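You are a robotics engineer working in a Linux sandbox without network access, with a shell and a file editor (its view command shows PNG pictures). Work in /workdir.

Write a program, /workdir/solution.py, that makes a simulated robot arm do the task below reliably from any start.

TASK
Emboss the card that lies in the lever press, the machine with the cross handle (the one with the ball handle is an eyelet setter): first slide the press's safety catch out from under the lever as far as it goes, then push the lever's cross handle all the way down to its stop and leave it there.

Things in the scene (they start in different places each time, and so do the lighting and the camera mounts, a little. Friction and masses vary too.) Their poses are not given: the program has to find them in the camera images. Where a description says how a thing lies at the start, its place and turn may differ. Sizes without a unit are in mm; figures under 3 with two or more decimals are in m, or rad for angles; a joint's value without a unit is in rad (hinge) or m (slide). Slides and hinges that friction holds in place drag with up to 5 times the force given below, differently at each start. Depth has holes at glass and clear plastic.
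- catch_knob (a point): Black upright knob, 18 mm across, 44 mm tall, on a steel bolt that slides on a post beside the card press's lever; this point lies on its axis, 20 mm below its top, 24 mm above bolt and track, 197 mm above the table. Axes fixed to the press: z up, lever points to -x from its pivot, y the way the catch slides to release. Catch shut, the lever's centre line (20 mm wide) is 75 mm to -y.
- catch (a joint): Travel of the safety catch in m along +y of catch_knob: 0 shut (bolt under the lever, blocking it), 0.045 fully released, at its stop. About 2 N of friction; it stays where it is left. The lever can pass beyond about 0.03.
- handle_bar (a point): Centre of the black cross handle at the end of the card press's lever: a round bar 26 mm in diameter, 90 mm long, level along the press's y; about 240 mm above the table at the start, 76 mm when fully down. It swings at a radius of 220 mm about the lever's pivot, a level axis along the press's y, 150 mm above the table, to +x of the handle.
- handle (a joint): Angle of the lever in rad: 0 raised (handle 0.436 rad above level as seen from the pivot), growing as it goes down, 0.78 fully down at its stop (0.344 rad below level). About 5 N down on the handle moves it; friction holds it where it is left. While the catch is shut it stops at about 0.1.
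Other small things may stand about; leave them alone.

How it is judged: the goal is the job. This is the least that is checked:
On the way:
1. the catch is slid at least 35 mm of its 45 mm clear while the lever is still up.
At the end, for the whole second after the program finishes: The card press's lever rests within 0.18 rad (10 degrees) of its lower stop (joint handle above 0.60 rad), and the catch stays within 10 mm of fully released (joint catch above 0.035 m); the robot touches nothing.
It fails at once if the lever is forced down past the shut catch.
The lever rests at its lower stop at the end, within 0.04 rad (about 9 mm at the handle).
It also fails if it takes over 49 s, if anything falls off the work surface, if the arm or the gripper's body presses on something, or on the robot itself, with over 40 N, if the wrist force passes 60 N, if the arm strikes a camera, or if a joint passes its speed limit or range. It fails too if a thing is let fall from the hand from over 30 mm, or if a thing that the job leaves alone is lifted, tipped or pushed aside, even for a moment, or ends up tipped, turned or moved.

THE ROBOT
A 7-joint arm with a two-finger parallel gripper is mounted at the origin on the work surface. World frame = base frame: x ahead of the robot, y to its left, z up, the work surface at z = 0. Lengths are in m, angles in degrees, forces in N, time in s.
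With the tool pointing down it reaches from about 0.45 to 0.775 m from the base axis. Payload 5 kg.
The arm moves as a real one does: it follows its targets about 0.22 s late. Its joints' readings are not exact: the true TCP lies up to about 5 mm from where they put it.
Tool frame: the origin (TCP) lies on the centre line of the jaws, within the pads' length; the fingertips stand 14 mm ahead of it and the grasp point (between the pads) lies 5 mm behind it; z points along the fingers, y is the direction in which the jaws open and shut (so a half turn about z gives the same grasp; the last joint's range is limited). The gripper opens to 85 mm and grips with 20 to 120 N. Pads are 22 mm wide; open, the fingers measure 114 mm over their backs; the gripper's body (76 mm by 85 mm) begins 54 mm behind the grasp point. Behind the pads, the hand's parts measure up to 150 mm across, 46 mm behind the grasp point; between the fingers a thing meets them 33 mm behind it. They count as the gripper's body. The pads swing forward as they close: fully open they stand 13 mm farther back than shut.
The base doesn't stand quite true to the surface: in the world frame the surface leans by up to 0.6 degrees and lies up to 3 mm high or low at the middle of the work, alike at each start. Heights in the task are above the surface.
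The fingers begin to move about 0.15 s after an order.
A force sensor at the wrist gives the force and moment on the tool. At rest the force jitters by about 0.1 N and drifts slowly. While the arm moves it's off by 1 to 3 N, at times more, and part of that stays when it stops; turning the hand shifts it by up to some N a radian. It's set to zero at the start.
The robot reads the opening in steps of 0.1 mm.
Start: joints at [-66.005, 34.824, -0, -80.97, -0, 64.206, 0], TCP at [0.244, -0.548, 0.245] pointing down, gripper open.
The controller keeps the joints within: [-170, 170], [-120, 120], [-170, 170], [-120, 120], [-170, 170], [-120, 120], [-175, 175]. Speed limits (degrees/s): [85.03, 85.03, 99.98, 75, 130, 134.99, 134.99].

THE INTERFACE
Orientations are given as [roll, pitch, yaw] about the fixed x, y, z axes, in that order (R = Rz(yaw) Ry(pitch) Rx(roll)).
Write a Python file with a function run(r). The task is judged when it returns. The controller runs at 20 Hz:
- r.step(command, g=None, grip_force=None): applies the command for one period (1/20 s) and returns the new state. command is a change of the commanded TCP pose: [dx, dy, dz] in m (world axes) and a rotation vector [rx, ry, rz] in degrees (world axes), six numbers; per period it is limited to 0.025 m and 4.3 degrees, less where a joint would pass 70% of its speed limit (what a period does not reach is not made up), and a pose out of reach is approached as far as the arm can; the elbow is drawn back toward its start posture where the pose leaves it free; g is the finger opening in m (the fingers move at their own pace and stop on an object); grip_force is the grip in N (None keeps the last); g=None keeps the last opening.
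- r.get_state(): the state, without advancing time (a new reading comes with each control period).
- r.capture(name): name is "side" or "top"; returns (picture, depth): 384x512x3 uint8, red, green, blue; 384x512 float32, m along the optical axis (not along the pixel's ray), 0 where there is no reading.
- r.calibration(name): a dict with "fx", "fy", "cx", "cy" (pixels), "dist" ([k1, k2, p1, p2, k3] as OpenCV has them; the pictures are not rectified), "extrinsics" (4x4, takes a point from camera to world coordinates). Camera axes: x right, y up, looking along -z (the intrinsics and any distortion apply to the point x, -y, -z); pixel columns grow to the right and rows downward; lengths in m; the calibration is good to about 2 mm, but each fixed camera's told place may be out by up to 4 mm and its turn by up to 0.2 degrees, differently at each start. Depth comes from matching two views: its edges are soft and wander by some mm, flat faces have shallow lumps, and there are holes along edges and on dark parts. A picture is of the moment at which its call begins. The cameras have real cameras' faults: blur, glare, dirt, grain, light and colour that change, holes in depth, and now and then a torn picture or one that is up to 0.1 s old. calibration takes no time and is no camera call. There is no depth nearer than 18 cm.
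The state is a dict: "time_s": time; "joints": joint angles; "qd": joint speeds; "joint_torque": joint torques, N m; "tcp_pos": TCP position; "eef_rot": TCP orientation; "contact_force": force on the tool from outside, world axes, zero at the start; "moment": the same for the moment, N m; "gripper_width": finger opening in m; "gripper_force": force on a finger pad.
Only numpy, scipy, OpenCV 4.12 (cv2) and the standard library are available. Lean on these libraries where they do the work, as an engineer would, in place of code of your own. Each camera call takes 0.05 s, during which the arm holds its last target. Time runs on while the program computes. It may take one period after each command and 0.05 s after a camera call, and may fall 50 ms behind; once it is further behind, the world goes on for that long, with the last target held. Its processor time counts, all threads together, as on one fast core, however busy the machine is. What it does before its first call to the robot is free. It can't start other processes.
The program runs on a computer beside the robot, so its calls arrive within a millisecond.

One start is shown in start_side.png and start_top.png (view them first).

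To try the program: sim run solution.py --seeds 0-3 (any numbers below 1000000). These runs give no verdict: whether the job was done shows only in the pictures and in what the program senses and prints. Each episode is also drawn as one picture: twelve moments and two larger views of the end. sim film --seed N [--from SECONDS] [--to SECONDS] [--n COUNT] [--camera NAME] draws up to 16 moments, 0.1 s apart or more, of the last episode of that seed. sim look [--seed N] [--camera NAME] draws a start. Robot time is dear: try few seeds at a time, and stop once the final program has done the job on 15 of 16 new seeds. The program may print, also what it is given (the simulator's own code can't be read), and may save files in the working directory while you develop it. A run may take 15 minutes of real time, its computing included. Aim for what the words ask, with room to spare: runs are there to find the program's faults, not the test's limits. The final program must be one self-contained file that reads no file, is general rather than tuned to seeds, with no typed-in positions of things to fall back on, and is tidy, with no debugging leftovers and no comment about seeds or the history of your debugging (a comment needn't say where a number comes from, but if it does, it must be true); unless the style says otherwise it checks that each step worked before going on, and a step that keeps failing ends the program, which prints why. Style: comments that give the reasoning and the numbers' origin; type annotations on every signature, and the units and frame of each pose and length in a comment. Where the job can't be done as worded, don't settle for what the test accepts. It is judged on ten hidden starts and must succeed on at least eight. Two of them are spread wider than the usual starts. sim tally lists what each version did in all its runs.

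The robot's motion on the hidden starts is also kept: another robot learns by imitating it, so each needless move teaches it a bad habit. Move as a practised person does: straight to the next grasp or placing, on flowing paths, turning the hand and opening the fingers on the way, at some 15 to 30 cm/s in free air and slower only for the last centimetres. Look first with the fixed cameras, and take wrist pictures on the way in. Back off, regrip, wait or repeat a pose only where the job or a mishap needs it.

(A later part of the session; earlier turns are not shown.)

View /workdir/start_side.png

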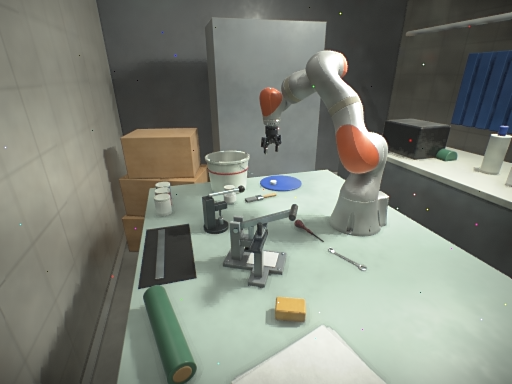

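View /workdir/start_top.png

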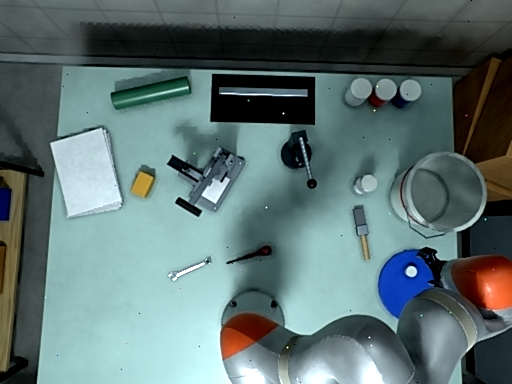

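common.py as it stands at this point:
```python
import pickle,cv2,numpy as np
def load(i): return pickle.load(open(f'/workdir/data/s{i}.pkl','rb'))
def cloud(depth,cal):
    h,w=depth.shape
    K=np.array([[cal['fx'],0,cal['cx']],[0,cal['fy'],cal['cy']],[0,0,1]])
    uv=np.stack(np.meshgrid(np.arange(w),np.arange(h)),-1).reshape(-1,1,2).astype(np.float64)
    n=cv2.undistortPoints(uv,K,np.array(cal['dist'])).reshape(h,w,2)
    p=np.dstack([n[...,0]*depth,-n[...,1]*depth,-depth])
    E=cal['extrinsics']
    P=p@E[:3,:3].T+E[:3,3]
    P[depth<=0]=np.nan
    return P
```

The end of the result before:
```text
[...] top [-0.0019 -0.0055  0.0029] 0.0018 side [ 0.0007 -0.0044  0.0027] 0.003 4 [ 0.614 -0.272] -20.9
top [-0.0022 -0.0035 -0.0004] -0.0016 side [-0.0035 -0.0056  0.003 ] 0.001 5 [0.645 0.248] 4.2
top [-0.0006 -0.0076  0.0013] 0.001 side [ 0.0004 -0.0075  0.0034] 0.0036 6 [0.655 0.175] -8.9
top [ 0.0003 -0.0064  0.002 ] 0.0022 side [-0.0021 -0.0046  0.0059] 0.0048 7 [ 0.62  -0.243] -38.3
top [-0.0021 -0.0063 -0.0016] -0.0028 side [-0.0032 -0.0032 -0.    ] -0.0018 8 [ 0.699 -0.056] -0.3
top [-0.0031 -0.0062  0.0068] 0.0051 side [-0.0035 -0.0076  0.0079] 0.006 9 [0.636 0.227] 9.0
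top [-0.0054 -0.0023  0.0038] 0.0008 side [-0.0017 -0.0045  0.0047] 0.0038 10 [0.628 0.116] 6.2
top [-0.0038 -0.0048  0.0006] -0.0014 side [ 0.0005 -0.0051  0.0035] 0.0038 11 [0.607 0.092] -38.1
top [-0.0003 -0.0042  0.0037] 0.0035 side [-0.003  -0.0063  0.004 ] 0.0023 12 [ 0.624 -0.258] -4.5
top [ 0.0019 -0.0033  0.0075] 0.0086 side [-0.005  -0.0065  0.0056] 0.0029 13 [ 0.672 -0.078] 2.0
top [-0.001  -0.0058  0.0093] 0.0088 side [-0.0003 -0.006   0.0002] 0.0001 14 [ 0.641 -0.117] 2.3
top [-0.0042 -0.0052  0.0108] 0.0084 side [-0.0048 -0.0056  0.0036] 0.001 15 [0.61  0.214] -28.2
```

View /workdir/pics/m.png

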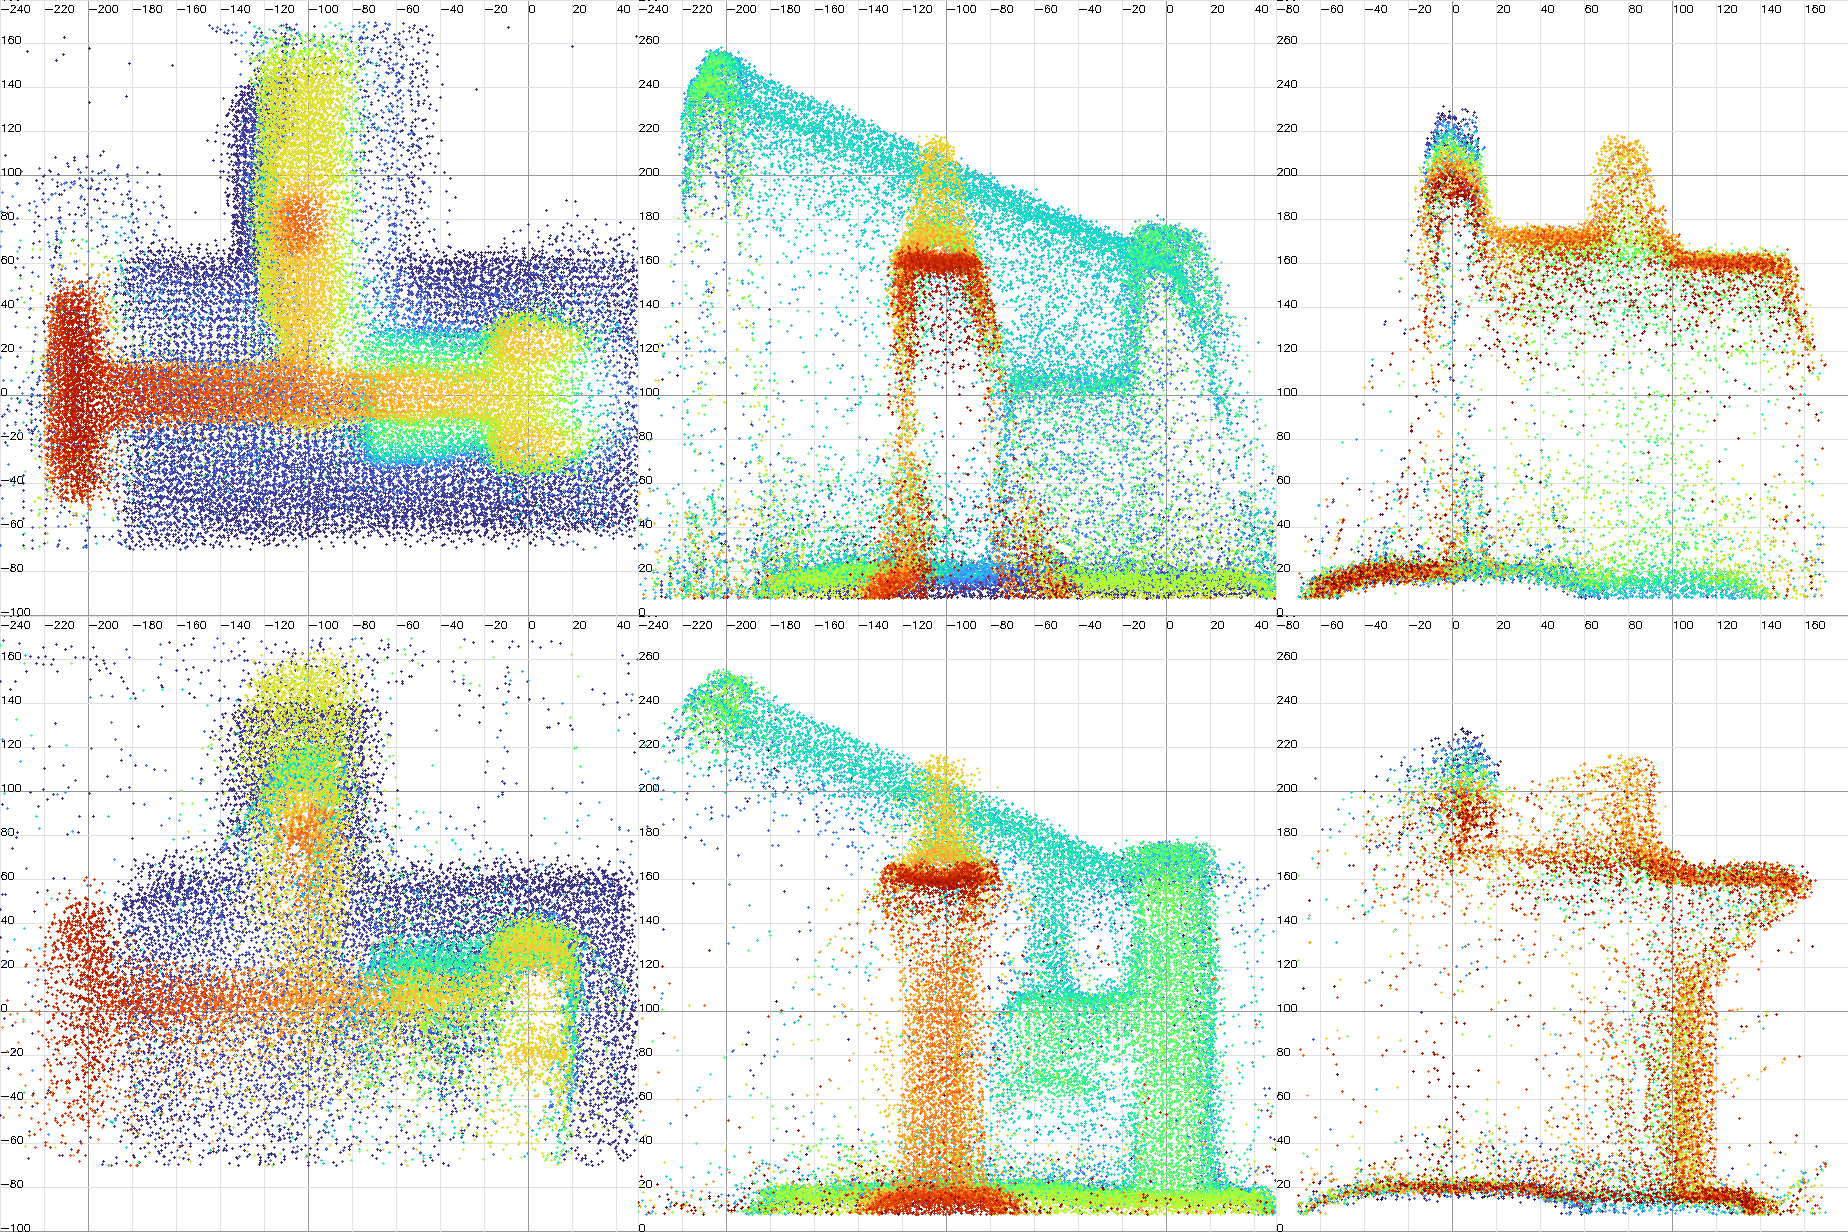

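```bash
cd /workdir; cat > solution.py <<'E'
"""Emboss the card in the lever press: slide the safety catch out, then push the lever down.

The fixed cameras give the press's pose to some mm; the two stops are then found by touch.
The jaws keep one turn throughout, opening along the press's y: that way a pad's face drives the
catch's knob, and afterwards the two fingertips land on the cross handle either side of the lever.

Units: m, rad, N and s, except where a name or comment says degrees.
Frames:
  world  the robot's base frame.
  press  origin on the table below the lever's pivot, z up, the lever pointing to -x, +y the way
         the catch slides to release.
  tool   origin at the TCP, z along the fingers, y the direction in which the jaws open.
"""
from __future__ import annotations

from dataclasses import dataclass
from typing import Any, Callable

import cv2
import numpy as np
from scipy.interpolate import BSpline
from scipy.optimize import least_squares
from scipy.spatial.transform import Rotation, Slerp

Array = np.ndarray

# ---- The press (m and rad, press frame), from the task's description ----
PIVOT_Z = 0.150
LEVER_LENGTH = 0.220
LEVER_HALF_WIDTH = 0.010
LEVER_RAISED = 0.436        # the lever's slope above level at joint angle 0
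LEVER_STOP = 0.78           # joint angle at the lower stop
BAR_RADIUS = 0.013
BAR_HALF_LENGTH = 0.045
KNOB_Y = 0.075              # with the catch shut
KNOB_RADIUS = 0.009
KNOB_TOP = 0.217
BOLT_TOP = 0.173
CATCH_TRAVEL = 0.045
# Not in the description: read off depth pictures of the press, merged in the press frame.
KNOB_X = -0.100
LEVER_HALF_THICKNESS = 0.007
# Boxes as (centre, half sizes).
BOLT = ((KNOB_X, 0.040, BOLT_TOP - 0.010), (0.012, 0.050, 0.010))
TRACK = ((KNOB_X, 0.090, 0.152), (0.019, 0.062, 0.010))
PIVOT_CHEEKS = ((0.0, 0.0, 0.140), (0.017, 0.031, 0.033))


class StepFailed(Exception):
    """A step of the job did not work; the message says why."""


# ------------------------------------------------------------------------------ perception

@dataclass(frozen=True)
class Press:
    """Pose of the press frame in the world."""
    origin: Array           # m, world
    turn: Rotation          # press axes to world axes

    def to_world(self, points: Array) -> Array:
        """Points in m, press frame, to m, world."""
        return self.turn.apply(points) + self.origin

    def to_press(self, points: Array) -> Array:
        """Points in m, world, to m, press frame."""
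        return self.turn.apply(points - self.origin, inverse=True)


def bar_centre(angle: float) -> Array:
    """Centre of the cross handle (m, press frame) at a lever joint angle (rad)."""
    slope = LEVER_RAISED - angle
    return np.array([-LEVER_LENGTH * np.cos(slope), 0.0, PIVOT_Z + LEVER_LENGTH * np.sin(slope)])


def take_cloud(r: Any, camera: str, frames: int) -> Array:
    """Points (n x 3; m, world) from the per-pixel median of an odd number of depth pictures.

    The median outvotes a torn picture, and holes, which move between pictures, are left out of it.
    """
    stack = np.sort([r.capture(camera)[1] for _ in range(frames)], axis=0)
    readings = np.count_nonzero(stack > 0, axis=0)
    rows, cols = np.nonzero(readings)
    middle = frames - (readings[rows, cols] + 1) / 2     # holes (0) sort to the front
    depth = (stack[np.floor(middle).astype(int), rows, cols]
             + stack[np.ceil(middle).astype(int), rows, cols]) / 2
    cal = r.calibration(camera)
    matrix = np.array([[cal["fx"], 0, cal["cx"]], [0, cal["fy"], cal["cy"]], [0, 0, 1]])
    pixels = np.column_stack([cols, rows]).astype(np.float32)[:, None]
    rays = cv2.undistortPoints(pixels, matrix, np.asarray(cal["dist"], float))[:, 0]
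    in_camera = np.column_stack([rays[:, 0] * depth, -rays[:, 1] * depth, -depth])
    extrinsics = np.asarray(cal["extrinsics"])
    return in_camera @ extrinsics[:3, :3].T + extrinsics[:3, 3]


def within_reach(cloud: Array) -> Array:
    """The points (m, world) ahead of the robot's base and no more than a press beyond its reach."""
    radius = np.hypot(cloud[:, 0], cloud[:, 1])
    return cloud[(cloud[:, 0] > 0.15) & (radius > 0.25) & (radius < 0.95)]


def fit_table(cloud: Array) -> Array:
    """Coefficients (a, b, c) of the table's plane z = a x + b y + c (m, world) in a cloud."""
    points = cloud[::5]
    design = np.column_stack([points[:, :2], np.ones(len(points))])
    plane = np.zeros(3)
    for band in (0.025, 0.010, 0.006, 0.005):   # m; narrowing down to twice the depth's noise
        near = np.abs(design @ plane - points[:, 2]) < band
        if np.count_nonzero(near) < 200:
            raise StepFailed("the table is not to be seen in the depth picture")
        plane = np.linalg.lstsq(design[near], points[near, 2], rcond=None)[0]
    return plane


def box_distance(points: Array, centre: tuple[float, ...], half: tuple[float, ...]) -> Array:
    """Signed distance (m) from points to an axis-aligned box, all in m in one frame."""
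    excess = np.abs(points - centre) - half
    return np.linalg.norm(np.maximum(excess, 0), axis=1) + np.minimum(excess.max(axis=1), 0)


def press_distance(points: Array) -> Array:
    """Signed distance (m) from points (m, press frame) to the upper parts of the untouched press."""
    x, y, z = points.T
    along = -x * np.cos(LEVER_RAISED) + (z - PIVOT_Z) * np.sin(LEVER_RAISED)
    across = x * np.sin(LEVER_RAISED) + (z - PIVOT_Z) * np.cos(LEVER_RAISED)
    lever = box_distance(np.column_stack([along, y, across]), (LEVER_LENGTH / 2, 0, 0),
                         (LEVER_LENGTH / 2, LEVER_HALF_WIDTH, LEVER_HALF_THICKNESS))
    bar = np.maximum(np.hypot(along - LEVER_LENGTH, across) - BAR_RADIUS, np.abs(y) - BAR_HALF_LENGTH)
    knob = np.maximum(np.hypot(x - KNOB_X, y - KNOB_Y) - KNOB_RADIUS,
                      np.maximum(z - KNOB_TOP, BOLT_TOP - z))
    boxes = [box_distance(points, *box) for box in (BOLT, TRACK, PIVOT_CHEEKS)]
    return np.min([lever, bar, knob, *boxes], axis=0)


def press_skeleton() -> Array:
    """Points (m, press frame) along the top of cross handle, lever and catch track.

    The eyelet setter has a lever too, but neither of the two cross members.
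    """
    bar_top = bar_centre(0.0) + (0, 0, BAR_RADIUS / 2)      # soft depth edges flatten the round bar
    bar = np.linspace(bar_top - (0, 0.038, 0), bar_top + (0, 0.038, 0), 12)
    lever = np.linspace((0, 0, PIVOT_Z + LEVER_HALF_THICKNESS), bar_top, 16)
    track = np.linspace((KNOB_X, 0.025, BOLT_TOP), (KNOB_X, 0.145, BOLT_TOP - 0.012), 12)
    return np.vstack([bar, lever, track])


def search_press(points: Array) -> tuple[Array, float]:
    """Rough pose (x, y in m, yaw in rad; world) of the press, and the share of it that was seen.

    points: x, y in m, world, and height above the table in m. Each place as high as the cross
    handle is tried as its centre, with every turn, against a height map.
    """
    cell, margin = 0.005, 0.3       # m; a cell is a little over a pixel, the margin holds a press
    corner = points[:, :2].min(axis=0) - margin
    cells = np.rint((points[:, :2] - corner) / cell).astype(int)
    heights = np.zeros(cells.max(axis=0) + int(margin / cell) + 1, np.float32)
    np.maximum.at(heights, tuple(cells.T), points[:, 2])
    bar = bar_centre(0.0)
    centres = np.argwhere(np.abs(heights - bar[2]) < 0.02)
    if not len(centres):
        raise StepFailed("nothing on the table is as high as the press's handle")
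    heights = cv2.dilate(heights, np.ones((2, 2), np.uint8))     # fills single empty cells
    skeleton = press_skeleton() - (bar[0], 0, 0)
    best_share, best_pose = -1.0, np.zeros(3)
    for yaw in np.radians(np.arange(-180, 180, 4)):
        turn = Rotation.from_euler("z", yaw)
        probes = centres[:, None] + np.rint(turn.apply(skeleton)[:, :2] / cell).astype(int)
        shares = (np.abs(heights[probes[..., 0], probes[..., 1]] - skeleton[:, 2]) < 0.02).mean(axis=1)
        if shares.max() > best_share:
            best_share = float(shares.max())
            pivot = corner + centres[shares.argmax()] * cell - turn.apply(bar)[:2]
            best_pose = np.append(pivot, yaw)
    return best_pose, best_share


def refine_press(points: Array, pose: Array) -> Array:
    """Fit the press's surfaces to points; points and pose (given, returned) as in search_press."""
    def distances(trial: Array, subset: Array) -> Array:
        return press_distance(Rotation.from_euler("z", -trial[2]).apply(subset - (trial[0], trial[1], 0)))

    # Points smeared down an edge by the depth's softness would pull the fit, hence the
    # narrowing gate (m) and the robust loss.
    for gate in (0.020, 0.008):
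        near = points[np.abs(distances(pose, points)) < gate]
        pose = least_squares(distances, pose, args=(near,), loss="soft_l1", f_scale=0.003,
                             x_scale=(0.01, 0.01, 0.1), ftol=1e-5).x
    return pose


def locate_press(r: Any) -> Press:
    """Find the press with the fixed cameras."""
    top = within_reach(take_cloud(r, "top", 3))
    side = within_reach(take_cloud(r, "side", 1))
    top_table = fit_table(top)
    # Heights above the table as this same camera sees it are free of its mounting error.
    top[:, 2] -= top[:, :2] @ top_table[:2] + top_table[2]
    upper = top[(top[:, 2] > 0.145) & (top[:, 2] < 0.28)]      # from the track to the handle
    if not len(upper):
        raise StepFailed("nothing on the table is as high as the press")
    pose, share = search_press(upper)
    if share < 0.7:
        raise StepFailed(f"no press in sight: the best match shows {share:.0%} of its outline")
    x, y, yaw = refine_press(upper, pose)
    # The two cameras' errors are independent, so their mean gives the better table.
    a, b, c = (top_table + fit_table(side)) / 2
    turn = Rotation.from_rotvec([b, -a, 0]) * Rotation.from_euler("z", yaw)
    # The fit rests on parts about as high as the knob; the origin lies below them along the normal.
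    origin = np.array([x, y, a * x + b * y + c + KNOB_TOP]) - turn.apply([0, 0, KNOB_TOP])
    return Press(origin, turn)
E
cat > t1.py <<'E'
from common import *
import solution as S, time
class R:
    def __init__(s,d): s.d=d; s.k=0
    def capture(s,n): s.k+=1; return s.d[n][s.k%3]
    def calibration(s,n): return s.d[n+'_cal']
if __name__=='__main__':
  out=[];ims=[]
  for i in range(16):
    d=load(i); t=time.process_time(); p=S.locate_press(R(d)); t=time.process_time()-t
    top=S.within_reach(S.take_cloud(R(d),'top',3)); c=S.fit_table(top); top[:,2]-=top[:,:2]@c[:2]+c[2]
    up=top[(top[:,2]>.145)&(top[:,2]<.28)]; po,sh=S.search_press(up)
    q=p.to_press(up+[0,0,p.origin[2]]); rest=up[np.hypot(q[:,0]+.1,q[:,1]-.03)>.15]
    sh2=S.search_press(rest)[1]
    k=q[(np.hypot(q[:,0]+.1,q[:,1]-.075)<.025)&(q[:,2]>.19)]; b=q[(abs(q[:,0]+.2)<.03)&(abs(q[:,1])<.06)&(abs(q[:,1])>.0)&(q[:,2]>.235)]
    h=p.to_world(S.bar_centre(.6))
    print(i,p.origin.round(4),p.turn.as_euler('xyz',degrees=True).round(1),'t%.2f share %.2f other %.2f'%(t,sh,sh2),'knob',len(k),(k.mean(0)*1e3).round(1),'bar',(b.mean(0)*1e3).round(1),(np.percentile(b[:,2],85)*1e3).round(1),'r %.3f'%np.hypot(*h[:2]))
    # overlay
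    cal=d['top_cal']; E=np.linalg.inv(cal['extrinsics'])
    def proj(P):
        P=p.to_world(np.array(P,float)); c=P@E[:3,:3].T+E[:3,3]; c=c*[1,-1,-1]
        return cv2.projectPoints(c,np.zeros(3),np.zeros(3),np.array([[cal['fx'],0,cal['cx']],[0,cal['fy'],cal['cy']],[0,0,1]]),cal['dist'])[0][:,0]
    c0=proj([[-.1,.04,.2]])[0].astype(int)-48; Z=5
    im=np.mean([f[0] for f in d['top']],0)[c0[1]:c0[1]+96,c0[0]:c0[0]+96,::-1]; im=(255*(im/im.max())**.6).astype(np.uint8)
    im=cv2.resize(im,None,fx=Z,fy=Z,interpolation=cv2.INTER_CUBIC)
    def poly(P,col): cv2.polylines(im,[np.rint((proj(P)-c0+.5)*Z-.5).astype(np.int32)],True,col,1)
    bx,_,bz=S.bar_centre(0); a=np.linspace(0,6.28,20)
    poly([[bx-.013,-.045,bz],[bx+.013,-.045,bz],[bx+.013,.045,bz],[bx-.013,.045,bz]],(0,0,255))
    poly(np.c_[-.1+.009*np.cos(a),.075+.009*np.sin(a),a*0+.217],(0,255,255))
    poly([[-.119,.03,.162],[-.081,.03,.162],[-.081,.152,.162],[-.119,.152,.162]],(0,255,0))
    ims.append(im)
  cv2.imwrite('pics/ov.png',np.vstack([np.hstack(ims[i:i+4]) for i in range(0,16,4)]))
  P=cloud(load(0)['top'][0][1],load(0)['top_cal']).reshape(-1,3); m=(P[:,1]<-.42)&(P[:,0]>.36)&(P[:,0]<.7)&(P[:,1]>-.75)&(P[:,2]>.15)&(P[:,2]<.3); print('bucket',P[m].min(0),P[m].max(0),np.percentile(P[m,2],95))
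E
OMP_NUM_THREADS=1 python t1.py
```

View /workdir/pics/ov.png

```text
0 [ 0.6067 -0.2371 -0.0032] [-0.1  0.2 24.9] t0.12 share 1.00 other 0.35 knob 32 [-99.9  79.7 202.1] bar [-197.8    1.5  246.9] 252.2 r 0.525
1 [6.013e-01 2.240e-01 2.000e-04] [-0.3  0.2 -4.1] t0.11 share 0.97 other 0.30 knob 33 [-102.1   75.   203.3] bar [-200.2    1.   248.1] 253.6 r 0.454
2 [ 0.6173 -0.2793  0.0077] [-0.5  0.1  1.3] t0.12 share 1.00 other 0.40 knob 23 [-99.7  78.9 203.8] bar [-208.5   10.5  238.9] 241.4 r 0.490
3 [0.6709 0.0329 0.0011] [ -0.2  -0.2 -40.9] t0.11 share 0.97 other 0.35 knob 34 [-100.8   72.9  203.8] bar [-201.3   -5.3  244.6] 249.1 r 0.536
4 [ 0.6114 -0.2693  0.004 ] [ -0.3  -0.1 -21.3] t0.10 share 1.00 other 0.33 knob 25 [-102.4   80.3  202.9] bar [-199.4    0.8  245.5] 250.5 r 0.451
5 [ 0.6331  0.238  -0.0013] [-0.3  0.1  0.9] t0.10 share 1.00 other 0.33 knob 31 [-102.2   76.5  203.3] bar [-196.   -11.8  239.3] 241.0 r 0.478
6 [0.6555 0.1746 0.0013] [-0.4 -0.1 -8.4] t0.11 share 0.95 other 0.47 knob 34 [-101.8   77.2  203.8] bar [-200.3    2.2  248.5] 254.9 r 0.487
7 [ 0.6268 -0.2413  0.0053] [ -0.3  -0.2 -33.9] t0.13 share 1.00 other 0.30 knob 22 [-97.6  77.8 202.2] bar [-201.     6.1  247.5] 253.2 r 0.462
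8 [ 0.6984 -0.0554 -0.0021] [-0.3  0.1  0.1] t0.10 share 1.00 other 0.33 knob 17 [-106.1   80.6  203.2] bar [-207.8    8.7  241.3] 244.1 r 0.485
9 [0.6362 0.2259 0.0041] [-0.4  0.2  8.3] t0.10 share 0.95 other 0.35 knob 22 [-102.6   78.8  204.5] bar [-200.7   -4.8  246.7] 252.0 r 0.465
10 [0.6267 0.1185 0.0021] [-0.2  0.2  6.8] t0.11 share 0.97 other 0.42 knob 23 [-101.1   79.8  202.7] bar [-208.8    7.   241.3] 244.7 r 0.422
11 [0.6058 0.093  0.001 ] [ -0.3  -0.1 -38.6] t0.11 share 0.97 other 0.45 knob 26 [-100.5   76.6  203.9] bar [-193.5   -7.5  247.3] 252.6 r 0.493
12 [ 0.6251 -0.2522  0.0045] [-0.3  0.  -2.1] t0.12 share 0.97 other 0.25 knob 23 [-103.2   79.9  202.2] bar [-209.1    8.4  239.2] 241.5 r 0.475
13 [ 0.6709 -0.0742  0.006 ] [-0.3  0.1  3.8] t0.10 share 0.93 other 0.42 knob 28 [-104.9   81.   201.8] bar [-207.3   13.4  240.4] 243.0 r 0.463
14 [ 0.6403 -0.1135  0.0055] [-0.3  0.   3.4] t0.11 share 0.95 other 0.35 knob 25 [-100.4   81.9  204.1] bar [-205.9    9.8  239.1] 241.3 r 0.442
15 [0.5999 0.2134 0.0037] [ -0.4   0.  -30.4] t0.12 share 0.95 other 0.28 knob 29 [-98.1  74.5 203.6] bar [-193.9   -9.4  239.5] 241.9 r 0.525
bucket [ 0.36268663 -0.7499842   0.15001012] [ 0.64409135 -0.49868411  0.21913935] 0.21188251128220015
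```

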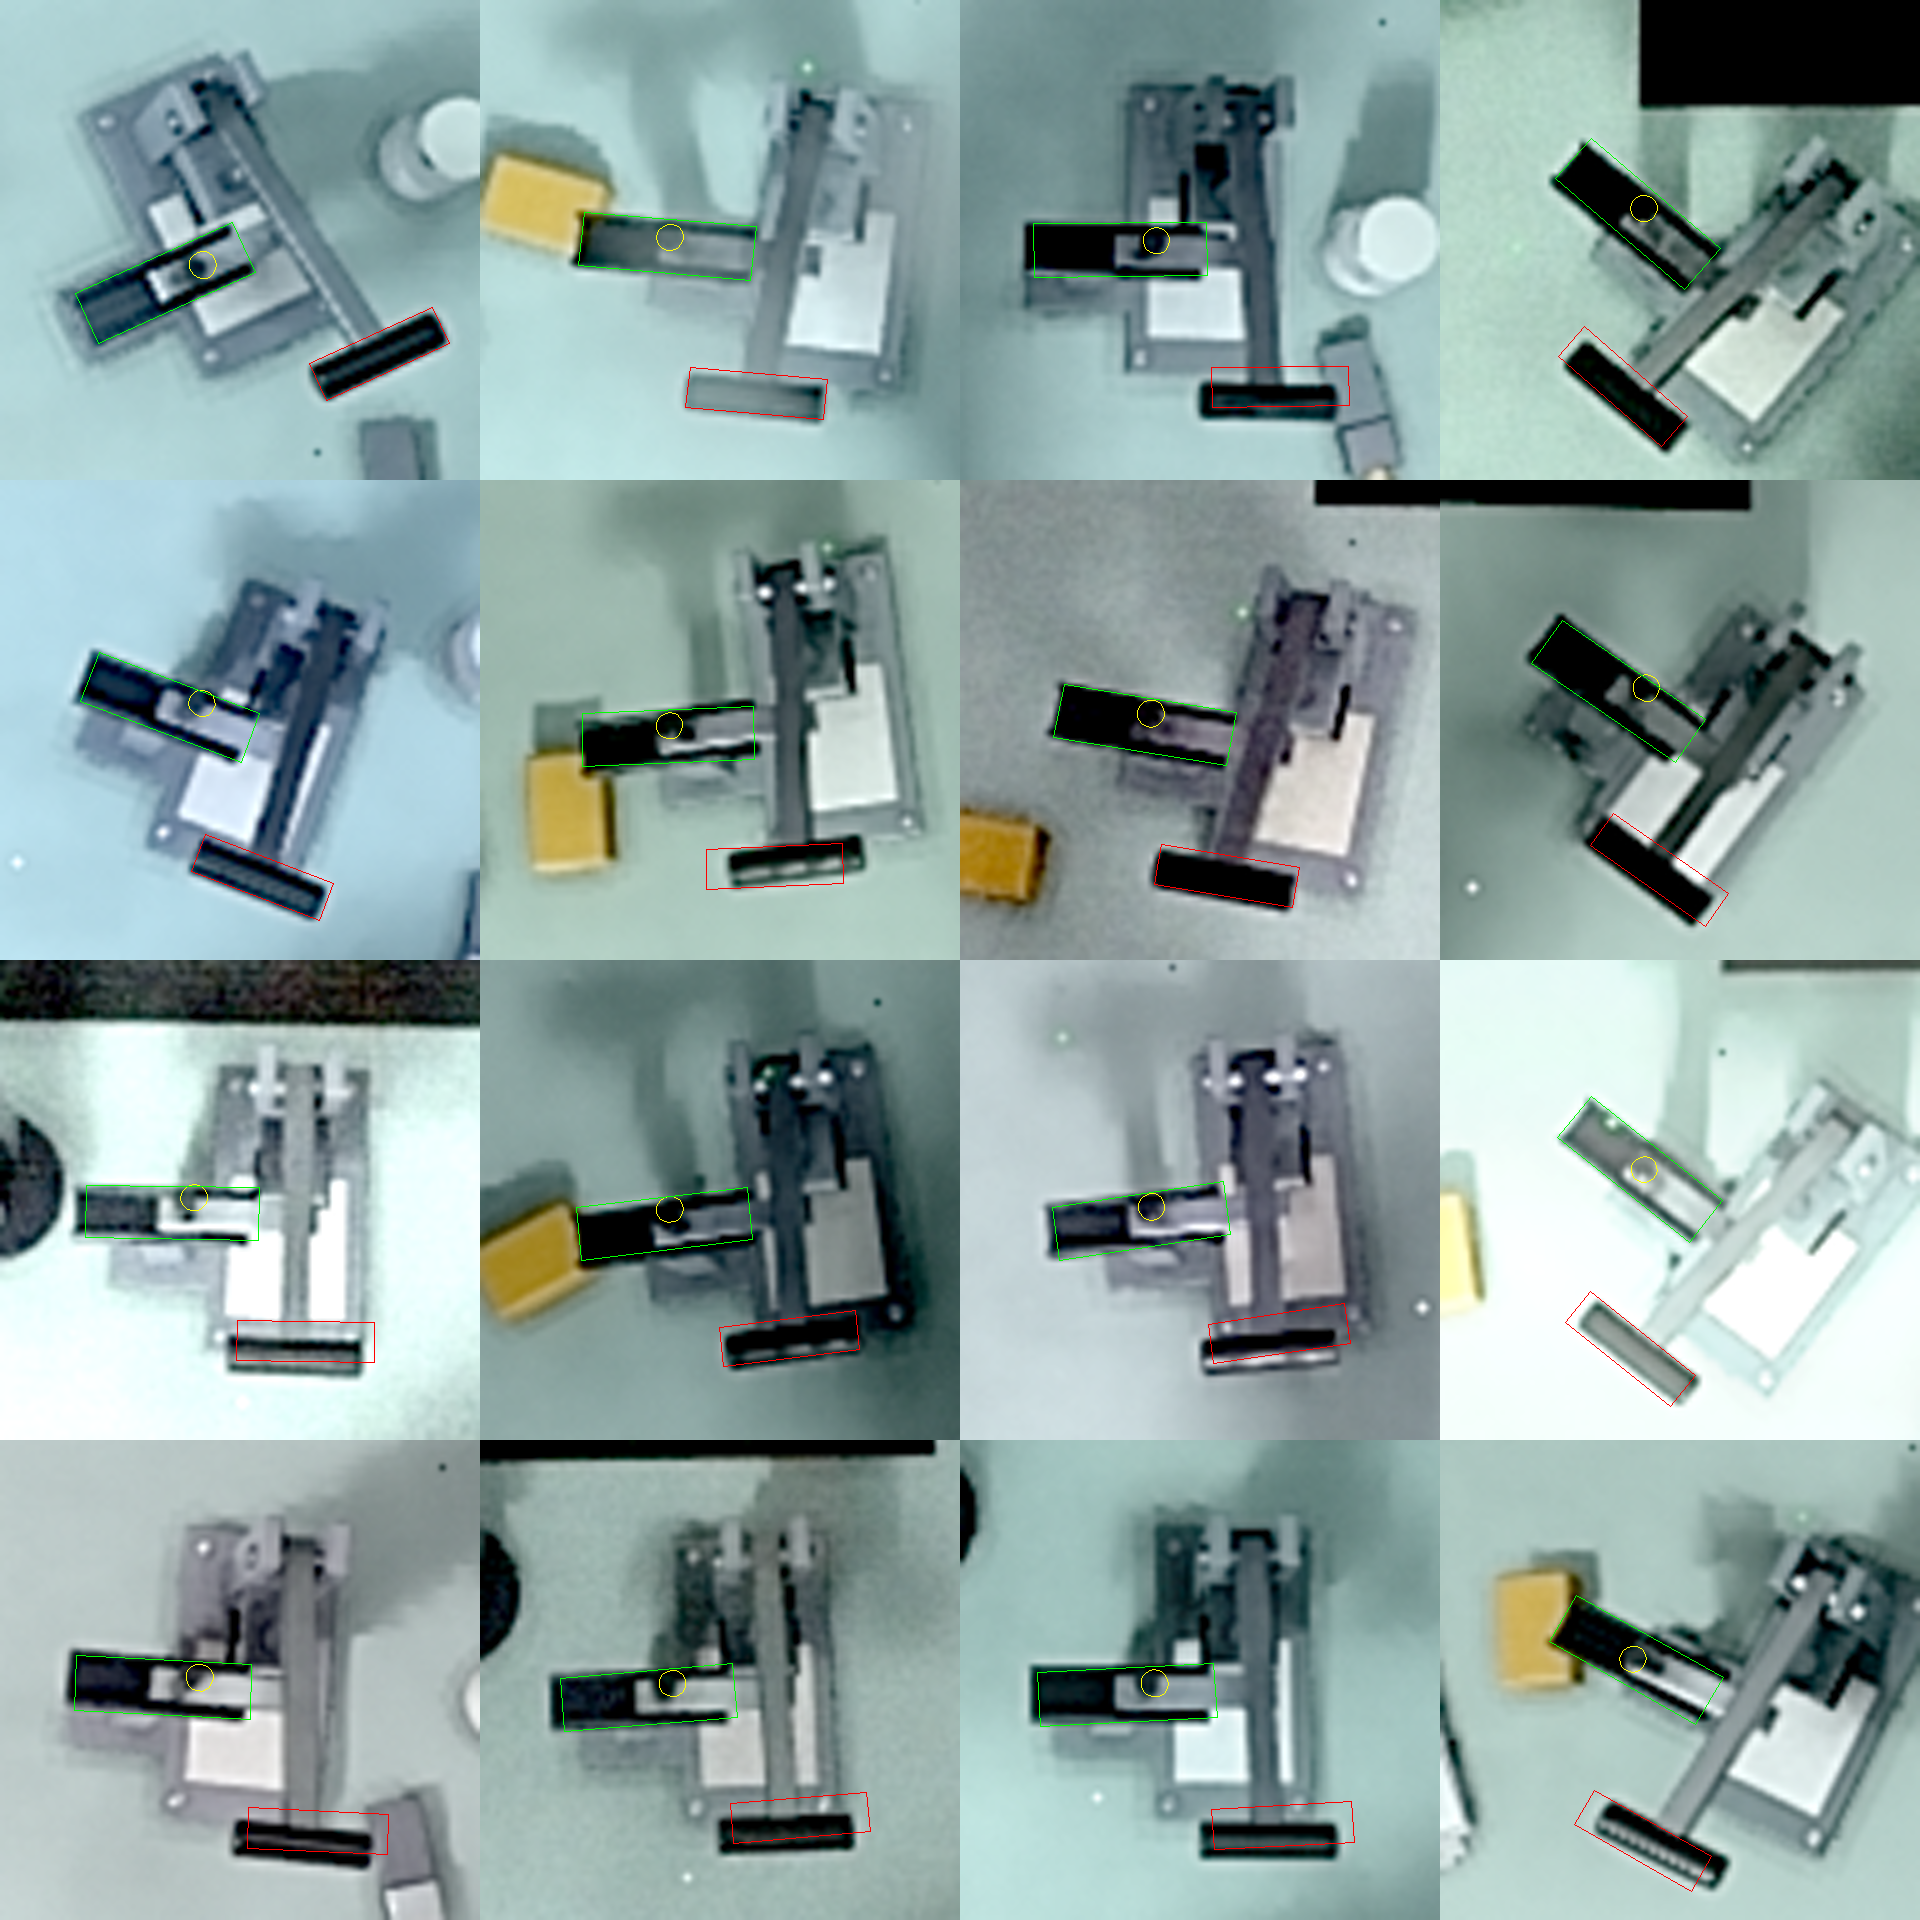

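```bash
cd /workdir; cat > edit.py <<'E'
s=open('solution.py').read()
a=s.index('def box_distance'); b=s.index('def press_skeleton')
s=s[:a]+'''def box_distance(points: Array, centre: tuple[float, ...], half: tuple[float, ...]) -> Array:
    """Distance (m) from points to a solid axis-aligned box, all in m in one frame."""
    return np.linalg.norm(np.maximum(np.abs(points - centre) - half, 0), axis=1)


def press_distance(points: Array, angle: float) -> Array:
    """Distance (m) from points (m, press frame) to the press's upper parts; angle: the lever's, rad.

    It is 0 inside a part. Soft depth edges sink points into narrow parts, and a fit that drew
    these to the nearest face would slide sideways.
    """
    x, y, z = points.T
    slope = LEVER_RAISED - angle
    along = -x * np.cos(slope) + (z - PIVOT_Z) * np.sin(slope)
    across = x * np.sin(slope) + (z - PIVOT_Z) * np.cos(slope)
    lever = box_distance(np.column_stack([along, y, across]), (LEVER_LENGTH / 2, 0, 0),
                         (LEVER_LENGTH / 2, LEVER_HALF_WIDTH, LEVER_HALF_THICKNESS))
    bar = np.maximum(np.hypot(along - LEVER_LENGTH, across) - BAR_RADIUS, np.abs(y) - BAR_HALF_LENGTH)
    knob = np.maximum(np.hypot(x - KNOB_X, y - KNOB_Y) - KNOB_RADIUS,
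                      np.maximum(z - KNOB_TOP, BOLT_TOP - z))
    boxes = [box_distance(points, *box) for box in (BOLT, TRACK, PIVOT_CHEEKS)]
    return np.maximum(np.min([lever, bar, knob, *boxes], axis=0), 0)


'''+s[b:]
a=s.index('def refine_press'); b=s.index('def locate_press')
s=s[:a]+'''def refine_press(points: Array, pose: Array) -> Array:
    """Fit the press to points. Both are as in search_press; the lever's angle (rad) is appended."""
    def distances(trial: Array, subset: Array) -> Array:
        x, y, yaw, angle = trial
        return press_distance(Rotation.from_euler("z", -yaw).apply(subset - (x, y, 0)), angle)

    fit = np.append(pose, 0.0)
    # Points smeared down an edge by the depth's softness would pull the fit, hence the
    # narrowing gate (m) and the robust loss.
    for gate in (0.020, 0.008):
        near = points[distances(fit, points) < gate]
        fit = least_squares(distances, fit, args=(near,), loss="soft_l1", f_scale=0.003,
                            x_scale=(0.01, 0.01, 0.1, 0.1), ftol=1e-5).x
    return fit


'''+s[b:]
s=s.replace("x, y, yaw = refine","x, y, yaw, angle = refine").replace("return Press(origin, turn)","return Press(origin, turn, angle)")
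s=s.replace("    turn: Rotation          # press axes to world axes\n","    turn: Rotation          # press axes to world axes\n    lever_angle: float      # rad, as first seen; the lever may have sagged toward the catch\n")
open('solution.py','w').write(s)
E
python edit.py; sed -i "s/S.bar_centre(0);/S.bar_centre(p.lever_angle);/; s/'r %.3f'%np.hypot(\*h\[:2\])/'r %.3f'%np.hypot(*h[:2]),round(p.lever_angle,3)/" t1.py; OMP_NUM_THREADS=1 python t1.py
```

View /workdir/pics/ov.png

```text
0 [ 0.6069 -0.2342 -0.0032] [-0.1  0.2 25.3] t0.10 share 1.00 other 0.35 knob 32 [-100.5   78.   202.1] bar [-199.     0.7  246.8] 252.2 r 0.525 0.002
1 [6.007e-01 2.238e-01 2.000e-04] [-0.3  0.2 -4.4] t0.09 share 0.97 other 0.30 knob 33 [-101.8   74.9  203.3] bar [-199.6    0.4  248.1] 253.6 r 0.454 -0.002
2 [ 0.616  -0.2775  0.0077] [-0.5  0.1  0.8] t0.09 share 1.00 other 0.40 knob 23 [-99.2  76.2 203.8] bar [-207.3    6.9  238.8] 241.3 r 0.487 0.06
3 [0.6725 0.0327 0.0011] [ -0.2  -0.2 -39.6] t0.09 share 0.97 other 0.35 knob 34 [-100.5   74.3  203.8] bar [-202.7   -1.6  244.6] 249.1 r 0.534 0.028
4 [ 0.613 -0.266  0.004] [ -0.3  -0.1 -20.9] t0.10 share 1.00 other 0.33 knob 25 [-102.2   77.3  202.9] bar [-199.7   -1.5  245.5] 250.5 r 0.451 0.012
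5 [ 0.6424  0.2504 -0.0014] [-0.3  0.2  8. ] t0.09 share 1.00 other 0.33 knob 30 [-102.7   77.6  203.6] bar [-206.9    1.2  239.3] 241.0 r 0.481 0.05
6 [0.6536 0.174  0.0013] [-0.4 -0.1 -9.5] t0.09 share 0.95 other 0.47 knob 34 [-101.5   76.1  203.8] bar [-198.6   -0.7  248.5] 254.9 r 0.487 -0.003
7 [ 0.6257 -0.2405  0.0053] [ -0.3  -0.2 -34.7] t0.09 share 1.00 other 0.30 knob 22 [-97.4  76.4 202.2] bar [-199.7    3.2  247.5] 253.1 r 0.462 0.01
8 [ 0.696  -0.0524 -0.0021] [-0.3  0.1 -0.6] t0.09 share 1.00 other 0.33 knob 17 [-104.5   76.2  203.2] bar [-205.4    3.1  241.3] 244.1 r 0.482 0.045
9 [0.6357 0.226  0.0041] [-0.4  0.2  9. ] t0.09 share 0.95 other 0.35 knob 22 [-101.3   79.7  204.5] bar [-200.3   -2.7  246.7] 252.0 r 0.464 0.006
10 [0.6239 0.1181 0.0021] [-0.2  0.2  5.4] t0.09 share 0.97 other 0.42 knob 23 [-100.1   77.6  202.7] bar [-206.     2.3  241.4] 244.7 r 0.420 0.051
11 [0.6091 0.0922 0.001 ] [ -0.3  -0.1 -36.9] t0.10 share 0.97 other 0.45 knob 26 [-101.3   78.1  203.9] bar [-196.3   -3.2  247.2] 252.6 r 0.490 0.001
12 [ 0.6237 -0.2522  0.0045] [-0.3  0.  -3.3] t0.09 share 0.97 other 0.25 knob 23 [-103.5   77.8  202.2] bar [-207.8    4.1  239.2] 241.5 r 0.472 0.061
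13 [ 0.6658 -0.0746  0.006 ] [-0.3  0.1  1. ] t0.09 share 0.93 other 0.42 knob 28 [-103.6   76.1  201.8] bar [-202.6    3.7  240.4] 243.0 r 0.456 0.048
14 [ 0.6375 -0.1142  0.0055] [-0.3  0.   1.1] t0.09 share 0.95 other 0.35 knob 25 [-100.8   78.5  204.1] bar [-203.3    2.3  239.1] 241.3 r 0.437 0.046
15 [0.6105 0.213  0.0037] [ -0.4   0.  -26.5] t0.09 share 0.95 other 0.28 knob 29 [-102.6   76.6  203.5] bar [-203.8   -0.7  239.4] 241.9 r 0.520 0.056
bucket [ 0.36268663 -0.7499842   0.15001012] [ 0.64409135 -0.49868411  0.21913935] 0.21188251128220015
```

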